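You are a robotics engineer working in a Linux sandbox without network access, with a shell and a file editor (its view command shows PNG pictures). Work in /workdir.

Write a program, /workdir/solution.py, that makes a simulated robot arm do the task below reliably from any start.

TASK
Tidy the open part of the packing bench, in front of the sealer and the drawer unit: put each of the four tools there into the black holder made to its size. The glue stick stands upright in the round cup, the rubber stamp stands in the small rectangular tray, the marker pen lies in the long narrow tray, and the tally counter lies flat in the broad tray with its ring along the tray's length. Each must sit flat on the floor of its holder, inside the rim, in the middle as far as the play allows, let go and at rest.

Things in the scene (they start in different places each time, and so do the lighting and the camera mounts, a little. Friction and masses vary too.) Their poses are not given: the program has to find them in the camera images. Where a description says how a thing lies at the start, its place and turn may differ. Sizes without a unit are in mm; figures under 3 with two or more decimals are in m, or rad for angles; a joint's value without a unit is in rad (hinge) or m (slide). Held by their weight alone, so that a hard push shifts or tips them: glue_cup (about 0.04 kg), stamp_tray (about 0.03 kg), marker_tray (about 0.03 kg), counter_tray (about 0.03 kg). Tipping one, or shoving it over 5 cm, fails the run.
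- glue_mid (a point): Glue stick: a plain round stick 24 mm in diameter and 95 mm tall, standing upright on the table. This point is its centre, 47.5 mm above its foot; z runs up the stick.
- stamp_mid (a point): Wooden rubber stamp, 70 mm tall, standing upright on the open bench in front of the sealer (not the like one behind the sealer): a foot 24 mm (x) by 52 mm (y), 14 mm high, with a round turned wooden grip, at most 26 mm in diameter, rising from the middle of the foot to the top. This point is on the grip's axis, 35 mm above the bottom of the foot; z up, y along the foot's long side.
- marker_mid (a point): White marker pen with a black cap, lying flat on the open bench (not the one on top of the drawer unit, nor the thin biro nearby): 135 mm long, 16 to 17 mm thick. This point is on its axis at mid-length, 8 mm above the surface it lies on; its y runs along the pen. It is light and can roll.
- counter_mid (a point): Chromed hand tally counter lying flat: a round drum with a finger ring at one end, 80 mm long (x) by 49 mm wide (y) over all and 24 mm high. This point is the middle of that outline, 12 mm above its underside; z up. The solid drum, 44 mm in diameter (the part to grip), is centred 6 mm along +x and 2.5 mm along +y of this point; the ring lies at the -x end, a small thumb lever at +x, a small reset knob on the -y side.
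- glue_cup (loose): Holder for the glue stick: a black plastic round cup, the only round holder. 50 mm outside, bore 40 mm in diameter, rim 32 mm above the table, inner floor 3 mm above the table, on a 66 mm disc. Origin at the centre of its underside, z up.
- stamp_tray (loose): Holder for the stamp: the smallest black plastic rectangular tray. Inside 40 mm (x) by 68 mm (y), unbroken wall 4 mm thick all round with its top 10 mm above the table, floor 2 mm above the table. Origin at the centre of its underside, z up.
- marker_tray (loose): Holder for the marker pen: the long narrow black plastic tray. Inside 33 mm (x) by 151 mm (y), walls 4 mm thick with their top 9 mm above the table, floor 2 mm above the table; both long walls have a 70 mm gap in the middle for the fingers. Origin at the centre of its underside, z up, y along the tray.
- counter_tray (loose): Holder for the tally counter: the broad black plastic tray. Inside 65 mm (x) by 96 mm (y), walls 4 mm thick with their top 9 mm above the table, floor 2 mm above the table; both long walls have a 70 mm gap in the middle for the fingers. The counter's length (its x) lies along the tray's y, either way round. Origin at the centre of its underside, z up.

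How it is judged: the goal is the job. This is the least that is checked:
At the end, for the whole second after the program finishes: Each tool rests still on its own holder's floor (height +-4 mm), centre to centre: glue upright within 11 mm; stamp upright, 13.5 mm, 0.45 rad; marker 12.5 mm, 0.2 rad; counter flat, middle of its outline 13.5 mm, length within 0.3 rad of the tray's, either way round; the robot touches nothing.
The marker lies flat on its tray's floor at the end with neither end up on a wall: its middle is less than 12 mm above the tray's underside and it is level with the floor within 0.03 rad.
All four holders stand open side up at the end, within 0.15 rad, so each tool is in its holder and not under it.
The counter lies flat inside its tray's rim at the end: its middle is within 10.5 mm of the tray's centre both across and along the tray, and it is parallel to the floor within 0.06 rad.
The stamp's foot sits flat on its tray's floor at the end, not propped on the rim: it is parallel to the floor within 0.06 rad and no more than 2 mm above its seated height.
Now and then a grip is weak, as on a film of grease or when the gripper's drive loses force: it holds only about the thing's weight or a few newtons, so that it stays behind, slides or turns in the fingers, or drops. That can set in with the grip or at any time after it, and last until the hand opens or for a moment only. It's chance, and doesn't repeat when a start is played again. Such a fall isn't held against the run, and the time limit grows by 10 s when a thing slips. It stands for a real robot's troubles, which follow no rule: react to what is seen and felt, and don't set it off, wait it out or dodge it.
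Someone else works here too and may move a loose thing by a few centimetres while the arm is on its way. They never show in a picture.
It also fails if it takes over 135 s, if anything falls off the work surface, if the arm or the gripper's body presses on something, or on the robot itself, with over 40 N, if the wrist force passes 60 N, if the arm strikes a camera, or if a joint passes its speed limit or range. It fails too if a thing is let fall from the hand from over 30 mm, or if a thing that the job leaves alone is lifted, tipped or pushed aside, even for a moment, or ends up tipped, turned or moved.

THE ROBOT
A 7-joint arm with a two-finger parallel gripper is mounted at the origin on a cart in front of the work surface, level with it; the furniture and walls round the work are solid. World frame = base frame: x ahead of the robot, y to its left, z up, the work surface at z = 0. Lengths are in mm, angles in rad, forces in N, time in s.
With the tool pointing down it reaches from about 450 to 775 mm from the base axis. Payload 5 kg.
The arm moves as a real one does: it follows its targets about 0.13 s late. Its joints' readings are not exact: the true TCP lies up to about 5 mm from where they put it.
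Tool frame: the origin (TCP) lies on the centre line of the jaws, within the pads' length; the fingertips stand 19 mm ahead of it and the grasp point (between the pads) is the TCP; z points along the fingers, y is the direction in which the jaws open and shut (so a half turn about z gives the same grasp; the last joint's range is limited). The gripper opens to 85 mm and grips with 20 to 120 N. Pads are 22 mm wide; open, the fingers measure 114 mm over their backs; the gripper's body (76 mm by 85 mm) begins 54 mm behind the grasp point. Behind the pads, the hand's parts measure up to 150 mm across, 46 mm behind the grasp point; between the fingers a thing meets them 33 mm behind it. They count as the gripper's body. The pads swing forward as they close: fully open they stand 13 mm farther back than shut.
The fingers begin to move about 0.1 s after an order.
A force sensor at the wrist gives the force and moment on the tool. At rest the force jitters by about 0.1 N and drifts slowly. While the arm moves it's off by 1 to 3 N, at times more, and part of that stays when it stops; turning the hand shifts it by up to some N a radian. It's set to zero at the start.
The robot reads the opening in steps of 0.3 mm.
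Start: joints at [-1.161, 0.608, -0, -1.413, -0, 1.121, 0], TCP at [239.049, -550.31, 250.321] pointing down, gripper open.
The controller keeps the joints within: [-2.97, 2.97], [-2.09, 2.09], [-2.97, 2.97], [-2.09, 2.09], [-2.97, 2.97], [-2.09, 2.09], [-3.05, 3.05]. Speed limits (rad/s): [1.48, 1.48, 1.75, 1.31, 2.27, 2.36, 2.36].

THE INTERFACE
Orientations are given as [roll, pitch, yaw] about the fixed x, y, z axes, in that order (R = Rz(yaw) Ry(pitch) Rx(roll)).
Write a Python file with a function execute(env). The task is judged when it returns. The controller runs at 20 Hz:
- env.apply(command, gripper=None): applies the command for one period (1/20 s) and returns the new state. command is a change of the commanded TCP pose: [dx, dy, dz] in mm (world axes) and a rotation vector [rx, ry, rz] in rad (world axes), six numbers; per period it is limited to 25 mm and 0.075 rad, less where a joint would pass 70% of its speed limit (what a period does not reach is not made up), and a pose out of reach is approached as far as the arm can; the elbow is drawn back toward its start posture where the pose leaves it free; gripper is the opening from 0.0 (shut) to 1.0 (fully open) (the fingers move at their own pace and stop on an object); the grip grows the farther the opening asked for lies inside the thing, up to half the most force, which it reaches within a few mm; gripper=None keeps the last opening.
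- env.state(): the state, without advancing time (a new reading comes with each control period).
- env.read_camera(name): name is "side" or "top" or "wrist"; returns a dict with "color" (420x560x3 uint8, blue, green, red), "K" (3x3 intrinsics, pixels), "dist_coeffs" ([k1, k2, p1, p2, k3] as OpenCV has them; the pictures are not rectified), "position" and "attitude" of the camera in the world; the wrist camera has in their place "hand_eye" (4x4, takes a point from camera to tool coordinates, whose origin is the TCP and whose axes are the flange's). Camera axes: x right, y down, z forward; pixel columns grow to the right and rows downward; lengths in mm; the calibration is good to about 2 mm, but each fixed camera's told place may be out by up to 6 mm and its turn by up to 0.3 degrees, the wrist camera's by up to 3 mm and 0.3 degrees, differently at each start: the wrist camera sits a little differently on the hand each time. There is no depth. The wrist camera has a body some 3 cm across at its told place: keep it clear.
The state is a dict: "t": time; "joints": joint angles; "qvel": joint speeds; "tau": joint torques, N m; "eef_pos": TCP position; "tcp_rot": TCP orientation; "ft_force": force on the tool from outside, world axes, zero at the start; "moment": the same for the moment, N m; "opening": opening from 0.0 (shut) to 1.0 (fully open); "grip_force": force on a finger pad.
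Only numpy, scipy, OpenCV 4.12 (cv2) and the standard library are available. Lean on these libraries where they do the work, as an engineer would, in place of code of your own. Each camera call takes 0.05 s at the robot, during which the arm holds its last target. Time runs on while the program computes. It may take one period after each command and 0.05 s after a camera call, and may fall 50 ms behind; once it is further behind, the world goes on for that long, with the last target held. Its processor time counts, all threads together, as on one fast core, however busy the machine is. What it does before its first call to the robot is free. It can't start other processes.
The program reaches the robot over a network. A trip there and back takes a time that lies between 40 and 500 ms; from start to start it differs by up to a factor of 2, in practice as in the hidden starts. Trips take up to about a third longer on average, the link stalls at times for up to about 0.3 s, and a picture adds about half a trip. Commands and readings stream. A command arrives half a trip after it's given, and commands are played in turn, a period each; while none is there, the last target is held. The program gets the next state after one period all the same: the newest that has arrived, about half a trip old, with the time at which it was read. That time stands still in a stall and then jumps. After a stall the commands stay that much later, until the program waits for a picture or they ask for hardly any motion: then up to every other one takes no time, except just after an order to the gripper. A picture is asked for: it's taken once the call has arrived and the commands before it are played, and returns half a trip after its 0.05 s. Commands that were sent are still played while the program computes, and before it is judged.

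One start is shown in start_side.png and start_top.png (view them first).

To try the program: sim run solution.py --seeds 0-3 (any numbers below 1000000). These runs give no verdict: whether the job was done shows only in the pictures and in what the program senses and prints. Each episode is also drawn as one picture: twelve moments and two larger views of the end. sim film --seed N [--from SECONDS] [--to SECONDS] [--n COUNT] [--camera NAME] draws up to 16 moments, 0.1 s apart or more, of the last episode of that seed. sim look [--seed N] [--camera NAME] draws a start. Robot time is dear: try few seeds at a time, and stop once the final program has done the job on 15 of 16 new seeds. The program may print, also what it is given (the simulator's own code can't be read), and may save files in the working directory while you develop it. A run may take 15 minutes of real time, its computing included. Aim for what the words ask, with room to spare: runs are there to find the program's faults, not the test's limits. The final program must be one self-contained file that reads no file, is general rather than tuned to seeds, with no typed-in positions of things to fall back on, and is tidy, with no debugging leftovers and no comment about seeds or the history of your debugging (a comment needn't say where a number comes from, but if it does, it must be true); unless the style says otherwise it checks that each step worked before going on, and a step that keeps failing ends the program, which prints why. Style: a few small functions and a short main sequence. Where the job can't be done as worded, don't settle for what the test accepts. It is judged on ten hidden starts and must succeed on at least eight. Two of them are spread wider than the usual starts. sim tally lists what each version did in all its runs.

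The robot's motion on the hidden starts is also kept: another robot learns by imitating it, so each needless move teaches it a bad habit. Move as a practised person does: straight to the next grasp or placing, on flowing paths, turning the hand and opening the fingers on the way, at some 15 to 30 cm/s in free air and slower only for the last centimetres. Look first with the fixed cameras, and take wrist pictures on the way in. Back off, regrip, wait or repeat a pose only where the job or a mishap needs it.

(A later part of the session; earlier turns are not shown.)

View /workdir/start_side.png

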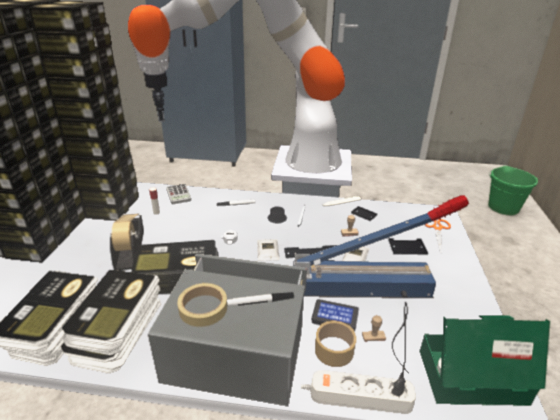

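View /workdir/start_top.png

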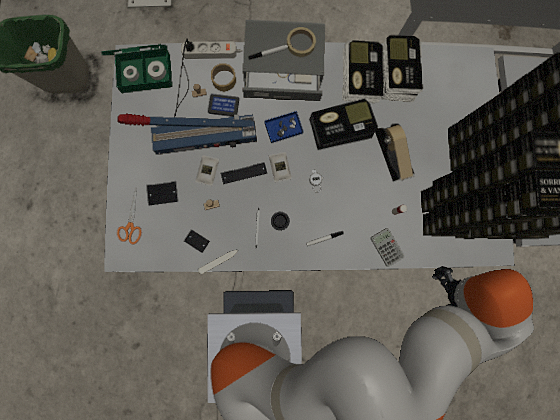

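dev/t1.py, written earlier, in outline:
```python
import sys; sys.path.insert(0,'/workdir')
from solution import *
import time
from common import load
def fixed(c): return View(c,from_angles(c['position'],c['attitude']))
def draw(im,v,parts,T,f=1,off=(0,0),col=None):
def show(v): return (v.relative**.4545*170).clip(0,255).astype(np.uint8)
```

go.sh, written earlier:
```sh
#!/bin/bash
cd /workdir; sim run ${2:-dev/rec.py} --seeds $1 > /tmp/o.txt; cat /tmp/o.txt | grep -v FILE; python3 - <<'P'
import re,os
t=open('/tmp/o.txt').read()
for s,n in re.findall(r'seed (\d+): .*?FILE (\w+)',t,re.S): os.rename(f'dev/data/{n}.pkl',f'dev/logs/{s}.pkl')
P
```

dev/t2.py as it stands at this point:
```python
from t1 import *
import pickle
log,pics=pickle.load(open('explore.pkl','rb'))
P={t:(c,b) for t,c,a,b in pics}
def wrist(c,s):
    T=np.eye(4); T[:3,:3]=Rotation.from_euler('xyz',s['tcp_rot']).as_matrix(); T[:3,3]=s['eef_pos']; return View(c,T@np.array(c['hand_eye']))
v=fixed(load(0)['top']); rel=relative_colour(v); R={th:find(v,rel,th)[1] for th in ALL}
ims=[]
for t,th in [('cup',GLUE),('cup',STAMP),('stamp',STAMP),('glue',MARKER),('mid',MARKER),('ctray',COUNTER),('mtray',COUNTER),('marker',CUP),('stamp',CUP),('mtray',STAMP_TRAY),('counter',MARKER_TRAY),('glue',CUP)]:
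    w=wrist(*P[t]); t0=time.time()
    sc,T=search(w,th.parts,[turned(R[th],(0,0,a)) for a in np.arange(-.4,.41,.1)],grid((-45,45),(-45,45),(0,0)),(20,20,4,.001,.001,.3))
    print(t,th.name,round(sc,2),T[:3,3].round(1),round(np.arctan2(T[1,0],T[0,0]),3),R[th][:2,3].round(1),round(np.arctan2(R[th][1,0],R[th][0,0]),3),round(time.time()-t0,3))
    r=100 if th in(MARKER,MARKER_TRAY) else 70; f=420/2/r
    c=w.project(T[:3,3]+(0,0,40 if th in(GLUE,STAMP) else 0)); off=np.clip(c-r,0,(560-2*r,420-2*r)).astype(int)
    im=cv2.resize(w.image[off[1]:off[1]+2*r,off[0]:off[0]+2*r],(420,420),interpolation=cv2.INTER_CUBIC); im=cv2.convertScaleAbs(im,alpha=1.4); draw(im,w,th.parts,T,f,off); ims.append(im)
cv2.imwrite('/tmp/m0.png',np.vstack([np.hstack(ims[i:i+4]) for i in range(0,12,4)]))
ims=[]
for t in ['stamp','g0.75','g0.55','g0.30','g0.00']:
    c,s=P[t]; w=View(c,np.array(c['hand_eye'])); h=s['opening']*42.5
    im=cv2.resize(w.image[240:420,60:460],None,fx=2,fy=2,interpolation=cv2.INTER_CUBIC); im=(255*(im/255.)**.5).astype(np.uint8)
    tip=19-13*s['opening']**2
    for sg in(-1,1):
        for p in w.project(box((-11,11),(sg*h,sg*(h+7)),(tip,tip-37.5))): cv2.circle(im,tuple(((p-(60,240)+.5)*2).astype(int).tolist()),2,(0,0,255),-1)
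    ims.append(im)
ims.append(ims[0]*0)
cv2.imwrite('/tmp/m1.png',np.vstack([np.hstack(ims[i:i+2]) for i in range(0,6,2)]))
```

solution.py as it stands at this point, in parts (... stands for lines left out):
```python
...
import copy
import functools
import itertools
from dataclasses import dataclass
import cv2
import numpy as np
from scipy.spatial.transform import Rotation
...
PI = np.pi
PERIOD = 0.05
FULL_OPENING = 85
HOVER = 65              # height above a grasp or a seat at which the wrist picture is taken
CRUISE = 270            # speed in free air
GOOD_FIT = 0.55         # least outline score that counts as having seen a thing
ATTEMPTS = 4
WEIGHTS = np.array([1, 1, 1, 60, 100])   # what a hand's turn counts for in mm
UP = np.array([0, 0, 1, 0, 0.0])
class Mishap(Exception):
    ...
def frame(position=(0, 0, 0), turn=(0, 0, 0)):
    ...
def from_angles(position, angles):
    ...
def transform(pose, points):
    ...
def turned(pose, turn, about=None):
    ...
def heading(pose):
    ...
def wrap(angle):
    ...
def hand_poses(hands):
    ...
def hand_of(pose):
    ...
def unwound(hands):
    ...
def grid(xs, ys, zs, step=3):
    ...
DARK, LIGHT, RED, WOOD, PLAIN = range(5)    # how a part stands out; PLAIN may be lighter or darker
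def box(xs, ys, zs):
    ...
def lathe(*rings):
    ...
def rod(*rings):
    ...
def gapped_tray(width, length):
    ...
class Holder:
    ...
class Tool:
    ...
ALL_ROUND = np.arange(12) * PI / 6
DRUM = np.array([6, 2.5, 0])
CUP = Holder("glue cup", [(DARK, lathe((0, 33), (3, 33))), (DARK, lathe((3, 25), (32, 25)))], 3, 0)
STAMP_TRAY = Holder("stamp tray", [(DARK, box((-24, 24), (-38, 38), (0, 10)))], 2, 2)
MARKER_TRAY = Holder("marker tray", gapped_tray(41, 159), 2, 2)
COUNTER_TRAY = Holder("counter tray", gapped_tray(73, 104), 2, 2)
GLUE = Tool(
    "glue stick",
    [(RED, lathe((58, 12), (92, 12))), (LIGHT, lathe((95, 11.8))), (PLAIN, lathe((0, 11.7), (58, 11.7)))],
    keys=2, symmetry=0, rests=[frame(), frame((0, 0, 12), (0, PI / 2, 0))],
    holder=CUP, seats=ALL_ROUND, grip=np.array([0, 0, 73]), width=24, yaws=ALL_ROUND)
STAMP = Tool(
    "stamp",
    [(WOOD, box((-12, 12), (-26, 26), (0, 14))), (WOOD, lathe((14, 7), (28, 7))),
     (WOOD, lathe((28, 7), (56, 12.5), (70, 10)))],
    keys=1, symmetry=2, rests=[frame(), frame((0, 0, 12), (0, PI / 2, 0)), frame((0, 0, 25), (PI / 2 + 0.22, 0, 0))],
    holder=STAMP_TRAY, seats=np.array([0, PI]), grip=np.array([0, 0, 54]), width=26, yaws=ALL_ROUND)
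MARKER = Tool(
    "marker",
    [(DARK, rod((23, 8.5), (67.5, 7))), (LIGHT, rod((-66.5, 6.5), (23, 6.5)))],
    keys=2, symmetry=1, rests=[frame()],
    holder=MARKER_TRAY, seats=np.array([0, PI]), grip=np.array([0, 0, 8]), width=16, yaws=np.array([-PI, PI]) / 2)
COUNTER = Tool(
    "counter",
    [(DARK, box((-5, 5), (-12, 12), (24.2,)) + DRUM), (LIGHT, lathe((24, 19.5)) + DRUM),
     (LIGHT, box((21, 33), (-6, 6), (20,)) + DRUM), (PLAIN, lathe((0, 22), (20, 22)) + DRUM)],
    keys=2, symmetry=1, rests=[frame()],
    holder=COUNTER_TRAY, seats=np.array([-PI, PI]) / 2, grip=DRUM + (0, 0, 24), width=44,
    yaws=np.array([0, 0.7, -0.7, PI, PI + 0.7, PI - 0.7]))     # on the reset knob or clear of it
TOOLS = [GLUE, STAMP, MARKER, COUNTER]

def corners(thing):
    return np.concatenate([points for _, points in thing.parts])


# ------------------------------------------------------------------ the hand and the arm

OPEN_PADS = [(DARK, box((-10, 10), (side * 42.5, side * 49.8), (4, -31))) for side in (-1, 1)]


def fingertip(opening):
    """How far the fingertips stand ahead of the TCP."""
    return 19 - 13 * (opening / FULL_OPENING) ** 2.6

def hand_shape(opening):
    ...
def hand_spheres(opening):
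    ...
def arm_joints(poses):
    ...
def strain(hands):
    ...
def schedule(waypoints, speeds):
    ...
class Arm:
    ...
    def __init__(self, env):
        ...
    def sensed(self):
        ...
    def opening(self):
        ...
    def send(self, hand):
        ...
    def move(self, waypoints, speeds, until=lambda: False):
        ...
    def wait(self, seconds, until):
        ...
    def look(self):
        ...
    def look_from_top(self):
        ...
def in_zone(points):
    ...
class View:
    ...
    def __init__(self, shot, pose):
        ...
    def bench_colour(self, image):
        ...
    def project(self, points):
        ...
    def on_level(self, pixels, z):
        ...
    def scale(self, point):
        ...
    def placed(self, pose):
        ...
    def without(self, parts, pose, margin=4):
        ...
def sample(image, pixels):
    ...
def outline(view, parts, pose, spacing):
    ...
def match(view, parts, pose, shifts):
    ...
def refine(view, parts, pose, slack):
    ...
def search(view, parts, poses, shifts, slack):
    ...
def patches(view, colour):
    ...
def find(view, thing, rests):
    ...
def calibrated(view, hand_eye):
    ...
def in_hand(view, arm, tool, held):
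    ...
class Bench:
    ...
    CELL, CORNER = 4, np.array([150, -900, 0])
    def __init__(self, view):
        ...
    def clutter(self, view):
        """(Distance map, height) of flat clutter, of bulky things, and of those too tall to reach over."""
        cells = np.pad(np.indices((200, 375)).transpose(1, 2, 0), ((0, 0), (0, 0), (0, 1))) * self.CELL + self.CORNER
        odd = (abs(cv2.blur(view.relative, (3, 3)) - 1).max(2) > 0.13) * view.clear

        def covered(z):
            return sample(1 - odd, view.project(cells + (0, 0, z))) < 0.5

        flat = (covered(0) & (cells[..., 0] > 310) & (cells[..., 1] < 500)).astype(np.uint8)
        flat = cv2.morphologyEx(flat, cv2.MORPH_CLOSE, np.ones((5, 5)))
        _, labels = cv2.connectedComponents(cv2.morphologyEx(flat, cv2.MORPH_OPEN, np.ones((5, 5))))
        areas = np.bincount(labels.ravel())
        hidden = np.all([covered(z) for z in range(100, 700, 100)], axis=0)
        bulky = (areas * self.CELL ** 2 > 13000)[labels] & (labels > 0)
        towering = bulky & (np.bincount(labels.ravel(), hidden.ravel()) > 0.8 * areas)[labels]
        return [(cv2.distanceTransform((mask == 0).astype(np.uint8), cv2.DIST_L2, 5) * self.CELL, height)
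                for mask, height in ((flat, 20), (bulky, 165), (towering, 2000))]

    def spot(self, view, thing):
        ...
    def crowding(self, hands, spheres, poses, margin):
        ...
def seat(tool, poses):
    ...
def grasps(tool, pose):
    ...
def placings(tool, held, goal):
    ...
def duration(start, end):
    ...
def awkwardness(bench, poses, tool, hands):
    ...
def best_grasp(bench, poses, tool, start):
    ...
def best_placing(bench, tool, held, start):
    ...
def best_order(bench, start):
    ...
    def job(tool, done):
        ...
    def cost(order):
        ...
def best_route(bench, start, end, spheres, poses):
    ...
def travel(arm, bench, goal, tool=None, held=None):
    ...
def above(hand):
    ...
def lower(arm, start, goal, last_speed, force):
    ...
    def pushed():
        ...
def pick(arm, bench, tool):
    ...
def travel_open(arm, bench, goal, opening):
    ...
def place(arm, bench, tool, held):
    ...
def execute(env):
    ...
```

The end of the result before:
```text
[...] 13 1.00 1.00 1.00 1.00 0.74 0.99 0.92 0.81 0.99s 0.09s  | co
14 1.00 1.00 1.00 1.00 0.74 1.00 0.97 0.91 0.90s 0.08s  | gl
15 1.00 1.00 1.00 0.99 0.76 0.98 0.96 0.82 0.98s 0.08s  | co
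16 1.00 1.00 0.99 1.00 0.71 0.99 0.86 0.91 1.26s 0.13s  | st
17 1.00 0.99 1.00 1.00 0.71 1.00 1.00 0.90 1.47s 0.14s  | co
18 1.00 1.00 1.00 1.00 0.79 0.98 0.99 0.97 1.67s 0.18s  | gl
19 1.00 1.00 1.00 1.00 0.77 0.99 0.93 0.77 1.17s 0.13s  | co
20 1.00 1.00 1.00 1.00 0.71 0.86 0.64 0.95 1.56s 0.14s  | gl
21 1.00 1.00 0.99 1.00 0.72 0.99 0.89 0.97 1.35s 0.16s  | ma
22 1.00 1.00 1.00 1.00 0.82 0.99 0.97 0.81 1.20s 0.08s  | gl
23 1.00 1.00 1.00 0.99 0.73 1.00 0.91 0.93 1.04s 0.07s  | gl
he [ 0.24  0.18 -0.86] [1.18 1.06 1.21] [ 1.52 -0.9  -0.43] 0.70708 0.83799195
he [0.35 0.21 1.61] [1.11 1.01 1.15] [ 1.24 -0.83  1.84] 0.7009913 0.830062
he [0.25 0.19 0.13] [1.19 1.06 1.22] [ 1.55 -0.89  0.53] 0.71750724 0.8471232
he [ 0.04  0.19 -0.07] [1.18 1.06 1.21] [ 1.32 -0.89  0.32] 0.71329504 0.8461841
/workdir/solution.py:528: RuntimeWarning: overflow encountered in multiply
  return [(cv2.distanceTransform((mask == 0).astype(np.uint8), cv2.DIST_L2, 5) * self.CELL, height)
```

```bash
cd /workdir; sed -i 's/box((-10, 10), (side \* 42.5, side \* 49.8), (4, -31))/box((-10.2, 9.8), (side * 42.5, side * 49.8), (4.8, -31))/' solution.py; cd dev; cat > t6.py <<'E'
from t1 import *
ims=[]
for s in range(24):
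    b=Bench(fixed(load(s)['top']))
    im=np.full(b.layers[0][0].shape+(3,),255,np.uint8)
    for (d,h),c in zip(b.layers,(200,130,50)): im[d==0]=c
    im=im[::-1,::-1].copy(); cv2.putText(im,str(s),(5,190),0,.6,(0,0,255),2); ims.append(im)
cv2.imwrite('/tmp/m0.png',np.vstack([np.hstack(ims[i:i+4]) for i in range(0,24,4)]))
E
python3 t6.py
```

View /tmp/m0.png

```text
/workdir/solution.py:528: RuntimeWarning: overflow encountered in multiply
  return [(cv2.distanceTransform((mask == 0).astype(np.uint8), cv2.DIST_L2, 5) * self.CELL, height)
```

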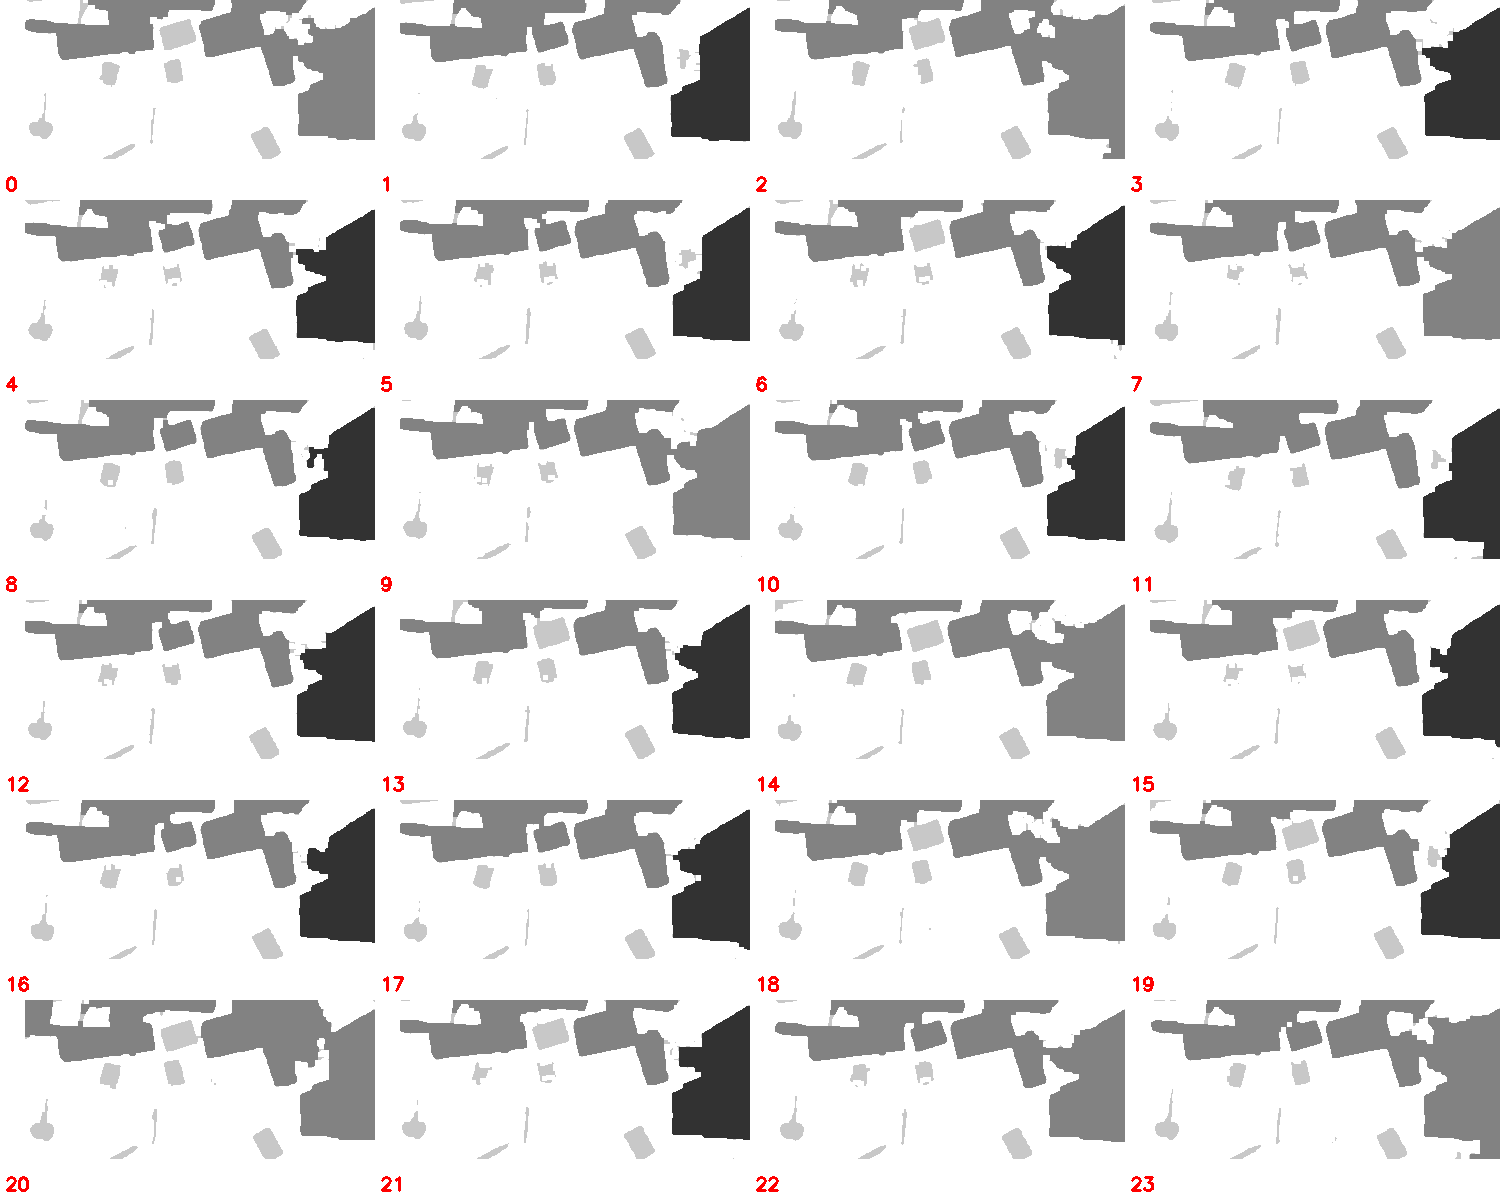

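```bash
cd /workdir; python3 - <<'E'
s=open('solution.py').read()
a=s.index("        odd = (abs(cv2.blur"); b=s.index("    def spot(")
s=s[:a]+'''        smooth = cv2.blur(view.relative, (3, 3))
        contrast = np.maximum(abs(smooth - 1).max(2), 1.8 * np.ptp(smooth, axis=2)) * view.clear

        def covered(z, least):
            bare = (contrast < least).astype(np.float32)
            return (sample(bare, view.project(cells + (0, 0, z))) < 0.5) & (cells[..., 0] > 310) & (cells[..., 1] < 500)

        flat = cv2.morphologyEx(covered(0, 0.16).astype(np.uint8), cv2.MORPH_CLOSE, np.ones((5, 5)))
        bold = cv2.morphologyEx(covered(0, 0.45).astype(np.uint8), cv2.MORPH_CLOSE, np.ones((3, 3)))
        _, labels = cv2.connectedComponents(cv2.morphologyEx(bold, cv2.MORPH_OPEN, np.ones((4, 4))))
        areas = np.bincount(labels.ravel())
        bulky = (areas * self.CELL ** 2 > 13000)[labels] & (labels > 0)
        hidden = np.all([covered(z, 0.3) for z in range(100, 600, 50)], axis=0)     # no bench shows behind it
        towering = bulky & (np.bincount(labels.ravel(), hidden.ravel()) > 0.55 * areas)[labels]
        return [(cv2.distanceTransform((mask == 0).astype(np.uint8), cv2.DIST_L2, 5).clip(0, 100) * self.CELL, height)
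                for mask, height in ((flat, 20), (bulky, 165), (towering, 2000))]

'''+s[b:]
open('solution.py','w').write(s)
E
cd dev; sed 's/        towering = bulky/        print([(int(a*16),round(f\/a,2)) for a,f in zip(areas,np.bincount(labels.ravel(), hidden.ravel())) if a>500][1:])\n&/' ../solution.py > /tmp/solution.py; sed "s#'/workdir'#'/tmp'#" t1.py > /tmp/t1.py; cp t6.py common.py /tmp; cd /tmp; python3 t6.py | sed 's/np.float64//g'; rm /tmp/solution.py /tmp/t1.py
```

View /tmp/m0.png

```text
[(111280, (0.77)), (53280, (0.09)), (56320, (0.01)), (10928, (0.0)), (8880, (0.12))]
[(116336, (0.78)), (52256, (0.25)), (55088, (0.01)), (10896, (0.0)), (10176, (0.14))]
[(113104, (0.79)), (52896, (0.24)), (56384, (0.01)), (10992, (0.0)), (8160, (0.08))]
[(109072, (0.78)), (52848, (0.09)), (55616, (0.01)), (10752, (0.0)), (9552, (0.06))]
[(114656, (0.78)), (52592, (0.07)), (55072, (0.01)), (10848, (0.0)), (9984, (0.26))]
[(113056, (0.79)), (55968, (0.1)), (55904, (0.01)), (10992, (0.0)), (9360, (0.18))]
[(112208, (0.78)), (52000, (0.07)), (55744, (0.01)), (10992, (0.0)), (9536, (0.1))]
[(111104, (0.79)), (53072, (0.07)), (55216, (0.01)), (11008, (0.0)), (9856, (0.19))]
[(110208, (0.79)), (57936, (0.34)), (56400, (0.01)), (11152, (0.0)), (9392, (0.21))]
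[(113504, (0.77)), (55152, (0.09)), (56352, (0.01)), (10912, (0.0))]
[(114208, (0.8)), (52304, (0.07)), (54752, (0.01)), (10864, (0.0)), (9408, (0.09))]
[(112384, (0.78)), (52720, (0.08)), (56256, (0.01)), (10912, (0.0)), (10688, (0.14))]
[(115328, (0.78)), (52288, (0.07)), (55504, (0.01)), (10880, (0.0)), (9632, (0.24))]
[(114112, (0.77)), (52752, (0.19)), (56016, (0.01)), (11072, (0.0))]
[(116240, (0.78)), (53248, (0.09)), (56128, (0.01)), (10928, (0.0)), (9728, (0.08))]
[(114608, (0.77)), (52752, (0.08)), (55552, (0.01)), (11040, (0.0)), (9088, (0.12))]
[(109696, (0.78)), (52912, (0.26)), (55488, (0.01)), (11120, (0.0)), (9904, (0.17))]
[(113280, (0.78)), (52736, (0.28)), (55008, (0.01)), (11008, (0.0)), (10160, (0.36))]
[(117632, (0.77)), (52272, (0.1)), (55920, (0.01)), (10896, (0.0)), (9472, (0.11))]
[(118144, (0.79)), (52160, (0.29)), (54800, (0.01)), (10800, (0.0)), (9024, (0.21))]
[(106944, (0.79)), (53312, (0.1)), (54880, (0.01)), (11088, (0.0)), (10096, (0.1))]
[(114368, (0.79)), (52720, (0.08)), (54496, (0.01)), (10960, (0.0))]
[(108864, (0.78)), (52624, (0.16)), (54048, (0.01)), (10912, (0.0)), (9840, (0.23))]
[(109872, (0.74)), (52464, (0.07)), (56240, (0.01)), (10832, (0.0)), (9584, (0.12))]
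```

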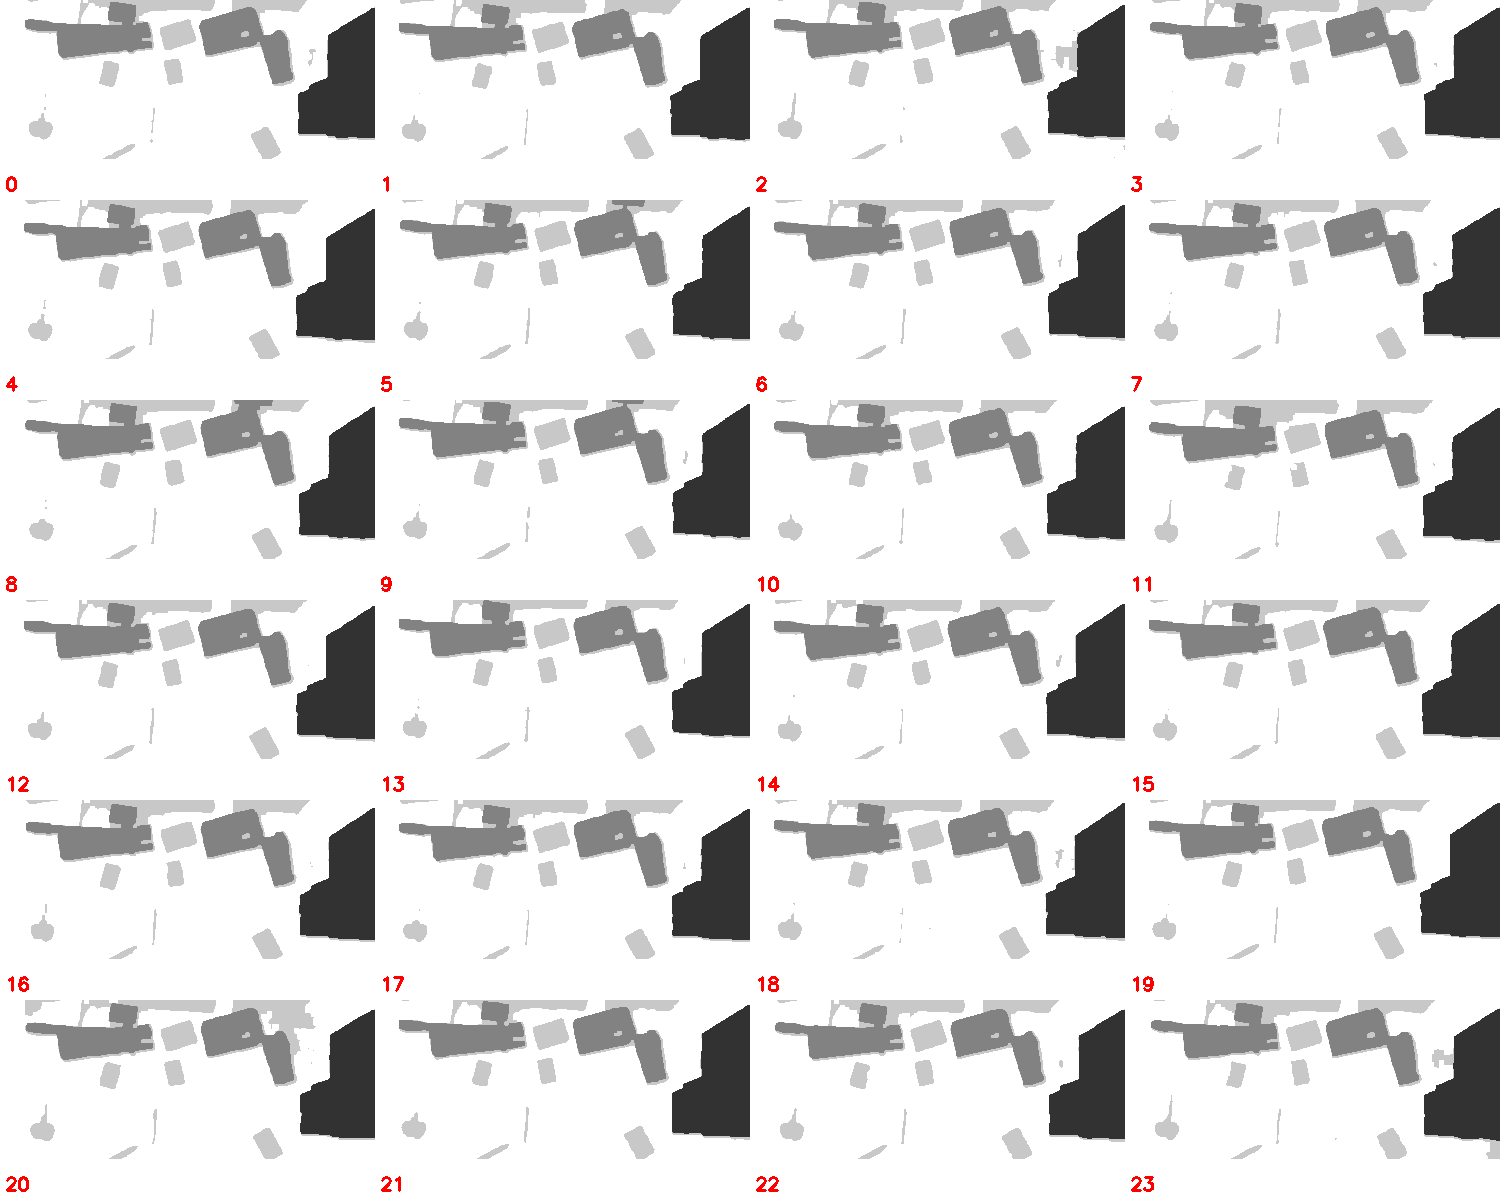

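```bash
cd /workdir; sed -i 's/np.ones((4, 4))/np.ones((5, 5))/; s/> 13000/> 14000/' solution.py; dev/go.sh 0; cd dev; python3 view.py 0
```

View /tmp/m0.png

```text
seed 0: ran (54.74 s, 0.98 s of it while the program computed)
  peaks (forces smoothed over 0.04 s; joint_speed as a share of its limit): {'wrist_N': 41.44, 'joint_speed': 0.56}
  printed:
    glue stick 23.05749414519906 -3 23.1 58.8
    glue stick 23.05749414519906 -2 23.1 58.7
    glue stick 23.05749414519906 -1.3 23.1 58.7
    glue stick 23.05749414519906 -0.8 23.1 58.7
    glue stick 23.05749414519906 -0.4 24.2 2.6
    glue stick 23.05749414519906 0 23.6 26.3
    contact at 4.9711945133905004
    force [-2.30178386  0.35126008 14.81908053] 27.510124146938324 4.786084879084527 4.212500275624905
    marker 13.006791569086651 -3 13.0 58.5
    marker 13.006791569086651 -2 13.0 58.5
    marker 13.006791569086651 -1.3 13.0 58.5
    marker 13.006791569086651 -0.8 13.0 58.5
    marker 13.006791569086651 -0.4 13.0 58.5
    marker 13.006791569086651 0 13.3 54.6
    contact at -1.6856452266424249
    force [-9.76516664 -0.58784323 38.7306589 ] 67.07632308480243 -1.9141617311028085 -3.1374971518759978
    stamp 22.17066744730679 -3 22.2 58.6
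    stamp 22.17066744730679 -2 22.2 58.7
    stamp 22.17066744730679 -1.3 22.2 58.7
    stamp 22.17066744730679 -0.8 22.2 58.7
    stamp 22.17066744730679 -0.4 22.2 58.7
    stamp 22.17066744730679 0 22.5 54.1
    contact at -3.9587437983281504
    force [-0.31082934 -4.30166902 15.92738691] 55.1854313747026 -4.712947422826332 -4.9677208269229425
    counter 40.498419203747076 -3 40.5 60.5
    counter 40.498419203747076 -2 40.5 60.5
    counter 40.498419203747076 -1.3 40.5 60.5
    counter 40.498419203747076 -0.8 40.5 60.5
    counter 40.498419203747076 -0.4 40.5 60.5
    counter 40.498419203747076 0 40.8 54.2
    contact at -3.365351825144156
    force [-6.1548345  -3.86401755 31.29280952] 57.331740473164245 -3.9055409350633354 -4.362496723126139
seed 0 drawn, picture: /workdir/pics/film_27_0.png
1 run
0 0.1 pads 0.84 [-1.3  0.9 -0.3] [ 0.  0. -0.]
2 3.2 glue stick 0.92 [ 3.964e+02 -2.121e+02 -3.000e-01] [ 0.   -0.   -0.03]
3 6.6 glue stick 0.88 [-1.2 -0.3 73.1] [-3.13 -0.   -1.04]
3 6.6 glue cup 0.98 [ 585.1 -305.4    1.9] [ 0.   -0.    0.03]
5 13.7 marker 0.77 [ 497.6 -452.1    0. ] [-0.  -0.   2.6]
6 18.1 marker 0.58 [ 0.5 -0.1 21.7] [-3.12  0.    1.57]
6 18.1 marker 0.58 [ 4.  -0.3 24.2] [-2.95  0.    1.59]
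6 18.1 marker tray 0.90 [641.6  29.6   2.3] [ 0.  -0.   2.7]
8 27.4 stamp 0.97 [ 466.9 -122.4   -3.5] [ 0.   -0.   -0.12]
9 31.6 stamp 0.92 [-2.  -0.1 54.1] [-3.1   0.02 -2.1 ]
9 31.6 stamp tray 0.96 [406.3 214.    1. ] [-0.  -0.  -2.8]
11 41.5 counter 0.89 [571.9 305.4  -2.9] [-0.   -0.   -1.17]
12 45.1 counter 0.88 [-3.9  5.4 22.8] [-3.12 -0.02 -0.67]
12 45.1 counter tray 0.97 [466.6  82.8   1.3] [ 0.    0.   -2.45]
```

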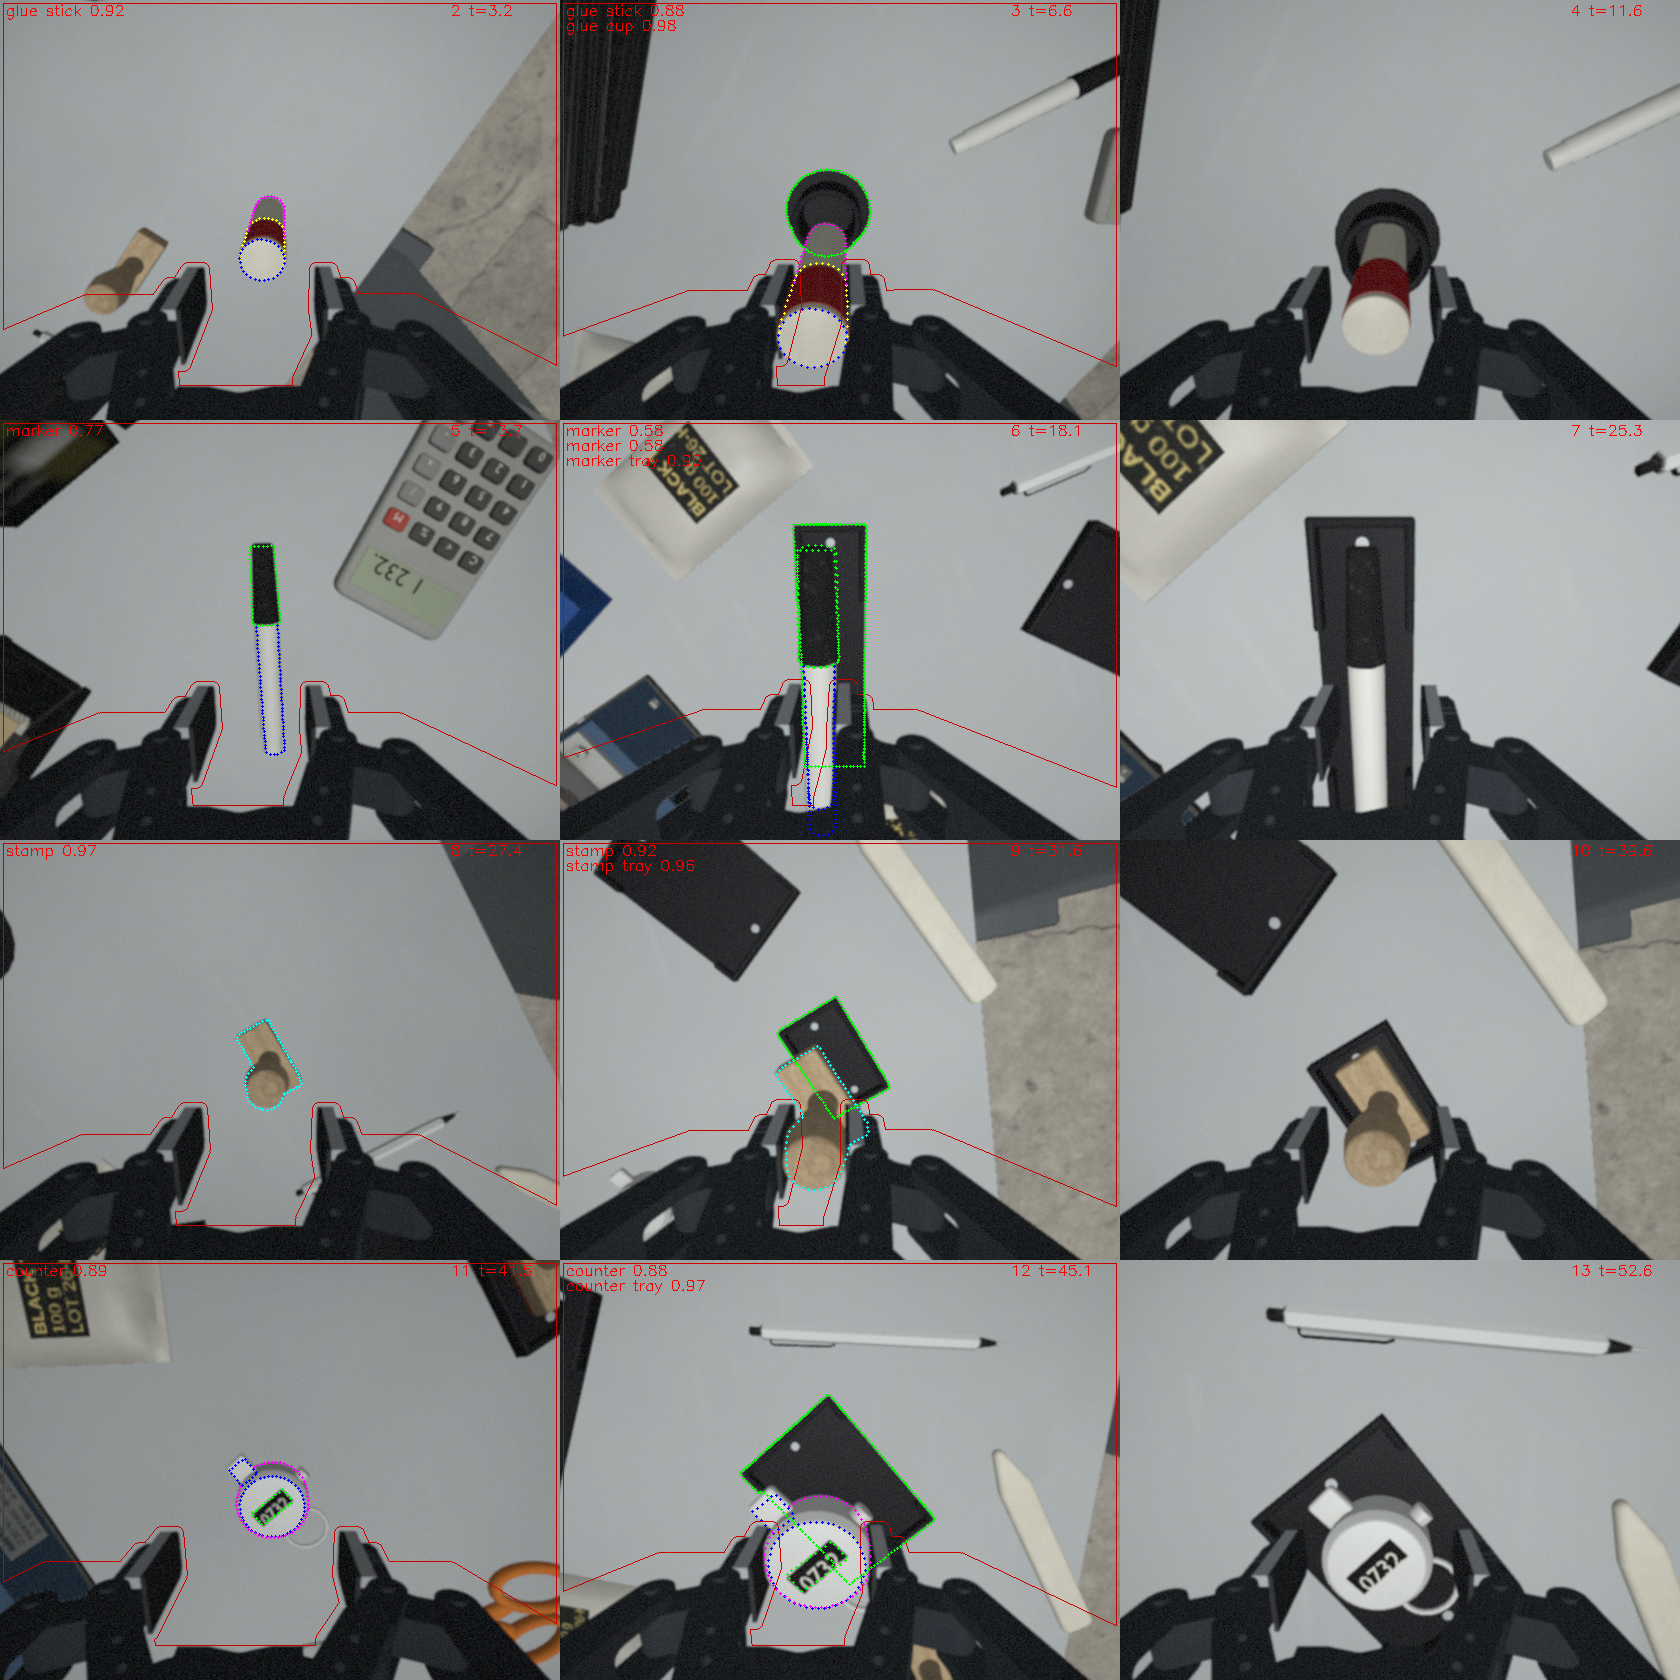

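```bash
cd /workdir/dev; python3 view.py 0 9.4 11.6 | awk 'NR%1==0' | cut -c1-5,28-; python3 view.py 0 14.6 15.5| cut -c1-5,28-;python3 view.py 0 42.4 43.3| cut -c1-5,28-
```

```text
9.41  [ 584.9 -305.7   82.9] F [ 0.   0.6 -0.5] g 22.7 23.1 58.7
9.45  [ 584.9 -305.7   82.9] F [ 0.1  0.5 -0.7] g 22.7 23.6 18.6
9.45  [ 584.9 -305.7   82.9] F [ 0.1  0.5 -0.7] g 22.7 23.6 18.6
9.56  [ 584.9 -305.7   82.9] F [ 0.2  0.6 -0.2] g 22.7 24.2 2.8
9.61  [ 584.9 -305.7   82.9] F [ 0.1  0.4 -0.3] g 22.7 24.2 2.7
9.66  [ 584.9 -305.7   83. ] F [ 0.   0.3 -0.4] g 22.7 24.2 2.6
9.71  [ 584.9 -305.7   82.9] F [ 0.1  0.5 -0.4] g 22.7 24.2 2.6
9.76  [ 584.9 -305.7   82.9] F [-0.   0.3 -0.3] g 22.7 24.2 2.6
9.81  [ 584.9 -305.7   82.9] F [-0.1  0.3 -0.3] g 23.1 24.2 2.6
9.86  [ 584.9 -305.7   83. ] F [-0.2  0.4 -0.4] g 23.1 24.2 2.6
9.89  [ 584.9 -305.7   83. ] F [-0.1  0.3 -0.3] g 23.1 24.2 2.6
9.95  [ 584.9 -305.7   83. ] F [ 0.1  0.4 -0.2] g 23.1 24.2 2.6
10.00] [ 584.9 -305.7   83. ] F [-0.1  0.3  0.7] g 23.1 23.6 26.2
10.06] [ 584.9 -305.7   83. ] F [0.  0.5 0.8] g 23.1 23.6 26.3
10.10] [ 584.9 -305.7   83. ] F [-0.3  0.2  0.8] g 23.1 23.6 26.3
10.15] [ 584.9 -305.7   83. ] F [-0.2  0.3  0.7] g 23.1 23.6 26.3
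10.20] [ 584.9 -305.7   83. ] F [-0.2  0.2  0.8] g 23.1 23.6 26.3
10.26] [ 584.9 -305.7   83. ] F [-0.3  0.4  0.8] g 23.1 23.6 26.3
10.31] [ 584.9 -305.7   83. ] F [-0.2  0.2  0.6] g 23.1 23.6 26.3
10.35] [ 584.9 -305.7   83. ] F [-0.2  0.3  0.7] g 23.1 23.6 26.3
10.41] [ 584.9 -305.7   83. ] F [-0.3  0.3  0.7] g 23.1 23.6 26.3
10.44] [ 584.9 -305.7   83. ] F [-0.2  0.4  1. ] g 23.1 23.6 26.3
10.50] [ 584.9 -305.7   83. ] F [-0.2  0.4  1.5] g 23.1 23.6 26.3
10.56] [ 585.  -305.7   82.9] F [-0.5  0.3  2.5] g 23.1 23.6 26.3
10.60] [ 585.  -305.8   82.9] F [-0.3  0.2  3.9] g 23.1 23.6 26.4
10.66] [ 585.  -305.8   82.9] F [-0.6 -0.1  6.3] g 23.1 23.6 26.7
10.69] [ 585.  -305.8   82.9] F [-1.1  0.1  8.2] g 23.1 23.6 26.8
10.74] [ 585.1 -305.9   82.8] F [-1.5 -0.1 11.2] g 23.1 23.6 27.1
10.80] [ 585.1 -305.9   82.8] F [-2.2  0.1 13.5] g 23.1 23.6 27.4
10.86] [ 585.1 -305.9   82.7] F [-2.3  0.2 14.6] g 23.1 23.6 27.5
10.90] [ 585.1 -305.9   82.7] F [-2.3  0.4 14.9] g 23.1 23.6 27.5
10.96] [ 585.1 -305.9   82.7] F [-2.5  0.3 14.8] g 23.1 23.6 27.5
11.00] [ 585.1 -305.9   82.7] F [-2.3  0.4 14.8] g 23.1 23.6 27.5
11.06] [ 585.1 -305.9   82.7] F [-2.4  0.1 15. ] g 44.0 23.6 27.5
11.11] [ 585.1 -305.9   82.7] F [-2.6  0.4 15. ] g 44.0 23.6 27.5
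11.16] [ 585.1 -306.    82.7] F [-2.6  0.3 15. ] g 44.0 23.6 27.5
11.18] [ 585.1 -305.9   82.7] F [-2.4  0.3 15. ] g 44.0 23.6 27.5
11.24] [ 585.1 -305.9   82.7] F [-0.4  0.5 -0.6] g 44.0 26.0 0.0
11.31] [ 585.  -305.7   82.2] F [-0.7  0.2 -0.2] g 44.0 35.5 0.0
11.34] [ 584.9 -305.7   82.2] F [-0.6  0.4 -0.2] g 44.0 40.5 0.0
11.40] [ 584.9 -305.7   82.2] F [-0.7  0.2  0.1] g 44.0 44.0 0.0
14.61] [ 497.5 -452.    26.9] F [ 0.9 -0.9 -0.6] g 40.0 39.9 0.0
14.65] [ 497.5 -452.    25.2] F [ 0.7 -0.7 -0.9] g 40.0 39.9 0.0
14.71] [ 497.5 -452.    23.5] F [ 0.6 -0.4 -0.6] g 4.0 39.9 0.0
14.77] [ 497.6 -452.    22.6] F [ 0.8 -0.3 -0.3] g 4.0 39.9 0.0
14.82] [ 497.6 -452.    22.2] F [ 0.7 -0.6 -0.3] g 4.0 39.9 0.0
14.84] [ 497.6 -452.    22.1] F [ 0.6 -0.7 -0.3] g 4.0 39.9 0.0
14.91] [ 497.6 -452.1   21.9] F [ 0.7 -0.7 -0.3] g 4.0 34.0 0.0
14.96] [ 497.6 -452.1   21.9] F [ 0.8 -0.5 -0.1] g 4.0 26.9 0.0
15.00] [ 497.8 -452.2   22. ] F [ 5.2 -3.6  4.2] g 4.0 20.7 2.4
15.06] [ 498.2 -452.5   22.3] F [ 3.3 -1.7  9.4] g 4.0 13.0 61.0
15.11] [ 498.1 -452.5   22.3] F [ 3.8 -2.4  7.9] g 4.0 13.0 58.5
15.16] [ 498.1 -452.5   22.3] F [ 3.7 -2.5  8.1] g 4.0 13.0 58.6
15.22] [ 498.1 -452.5   22.4] F [ 3.8 -2.7  7.5] g 4.0 13.0 58.6
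15.27] [ 498.1 -452.4   22.4] F [ 2.3 -2.   4.4] g 4.0 13.0 58.4
15.31] [ 497.8 -452.2   22.6] F [ 0.4 -0.7 -1.2] g 4.0 13.0 58.5
15.37] [ 497.6 -452.    23.7] F [ 0.6 -0.8 -2. ] g 4.0 13.0 58.5
15.42] [ 497.5 -452.    26.2] F [ 0.2 -0.8 -1.3] g 4.0 13.0 58.5
15.47] [ 497.5 -451.9   30.2] F [ 0.4 -0.5 -2. ] g 4.0 13.0 58.5
42.42576.5 300.8  34.8] F [ 0.5 -0.3 -1. ] g 68.0 68.0 0.0
42.48576.5 300.8  29.6] F [ 0.6 -1.  -0.8] g 68.0 68.0 0.0
42.53576.5 300.8  26.7] F [-0.1 -0.5 -0.6] g 68.0 68.0 0.0
42.58576.5 300.8  24.5] F [ 0.4 -0.6 -0.4] g 68.0 68.0 0.0
42.62576.4 300.8  23.3] F [ 0.6 -0.5 -0.5] g 68.0 68.0 0.0
42.68576.5 300.8  22.1] F [ 1.2 -0.2 -0.6] g 32.0 68.0 0.0
42.73576.5 300.8  21.6] F [ 0.8 -0.2 -0.5] g 32.0 68.0 0.0
42.78576.5 300.8  21.3] F [ 1.  -0.1 -0.2] g 32.0 68.0 0.0
42.83576.5 300.8  21.2] F [ 1.1  0.  -0.1] g 32.0 68.0 0.0
42.88576.5 300.8  21.2] F [ 1.  -0.1  0.1] g 32.0 62.1 0.0
42.93576.5 300.9  21.2] F [ 0.8  0.  -0.1] g 32.0 53.8 0.0
42.98576.5 300.9  21.1] F [ 0.9 -0.2  0.1] g 32.0 46.4 0.0
43.03576.5 300.9  21.3] F [ 2.4  1.4 13.8] g 32.0 40.5 59.5
43.07576.7 301.   21.5] F [-1.  -0.5  9.1] g 32.0 40.5 59.5
43.13576.7 301.   21.5] F [-1.1 -0.6 10.1] g 32.0 40.5 59.6
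43.18576.7 301.   21.5] F [-1.  -0.4  9.2] g 32.0 40.5 59.5
43.23576.6 301.   21.5] F [-0.2 -0.   5.7] g 32.0 40.5 59.7
43.28576.5 300.9  21.8] F [ 0.5 -0.4 -1.3] g 32.0 40.5 60.5
```

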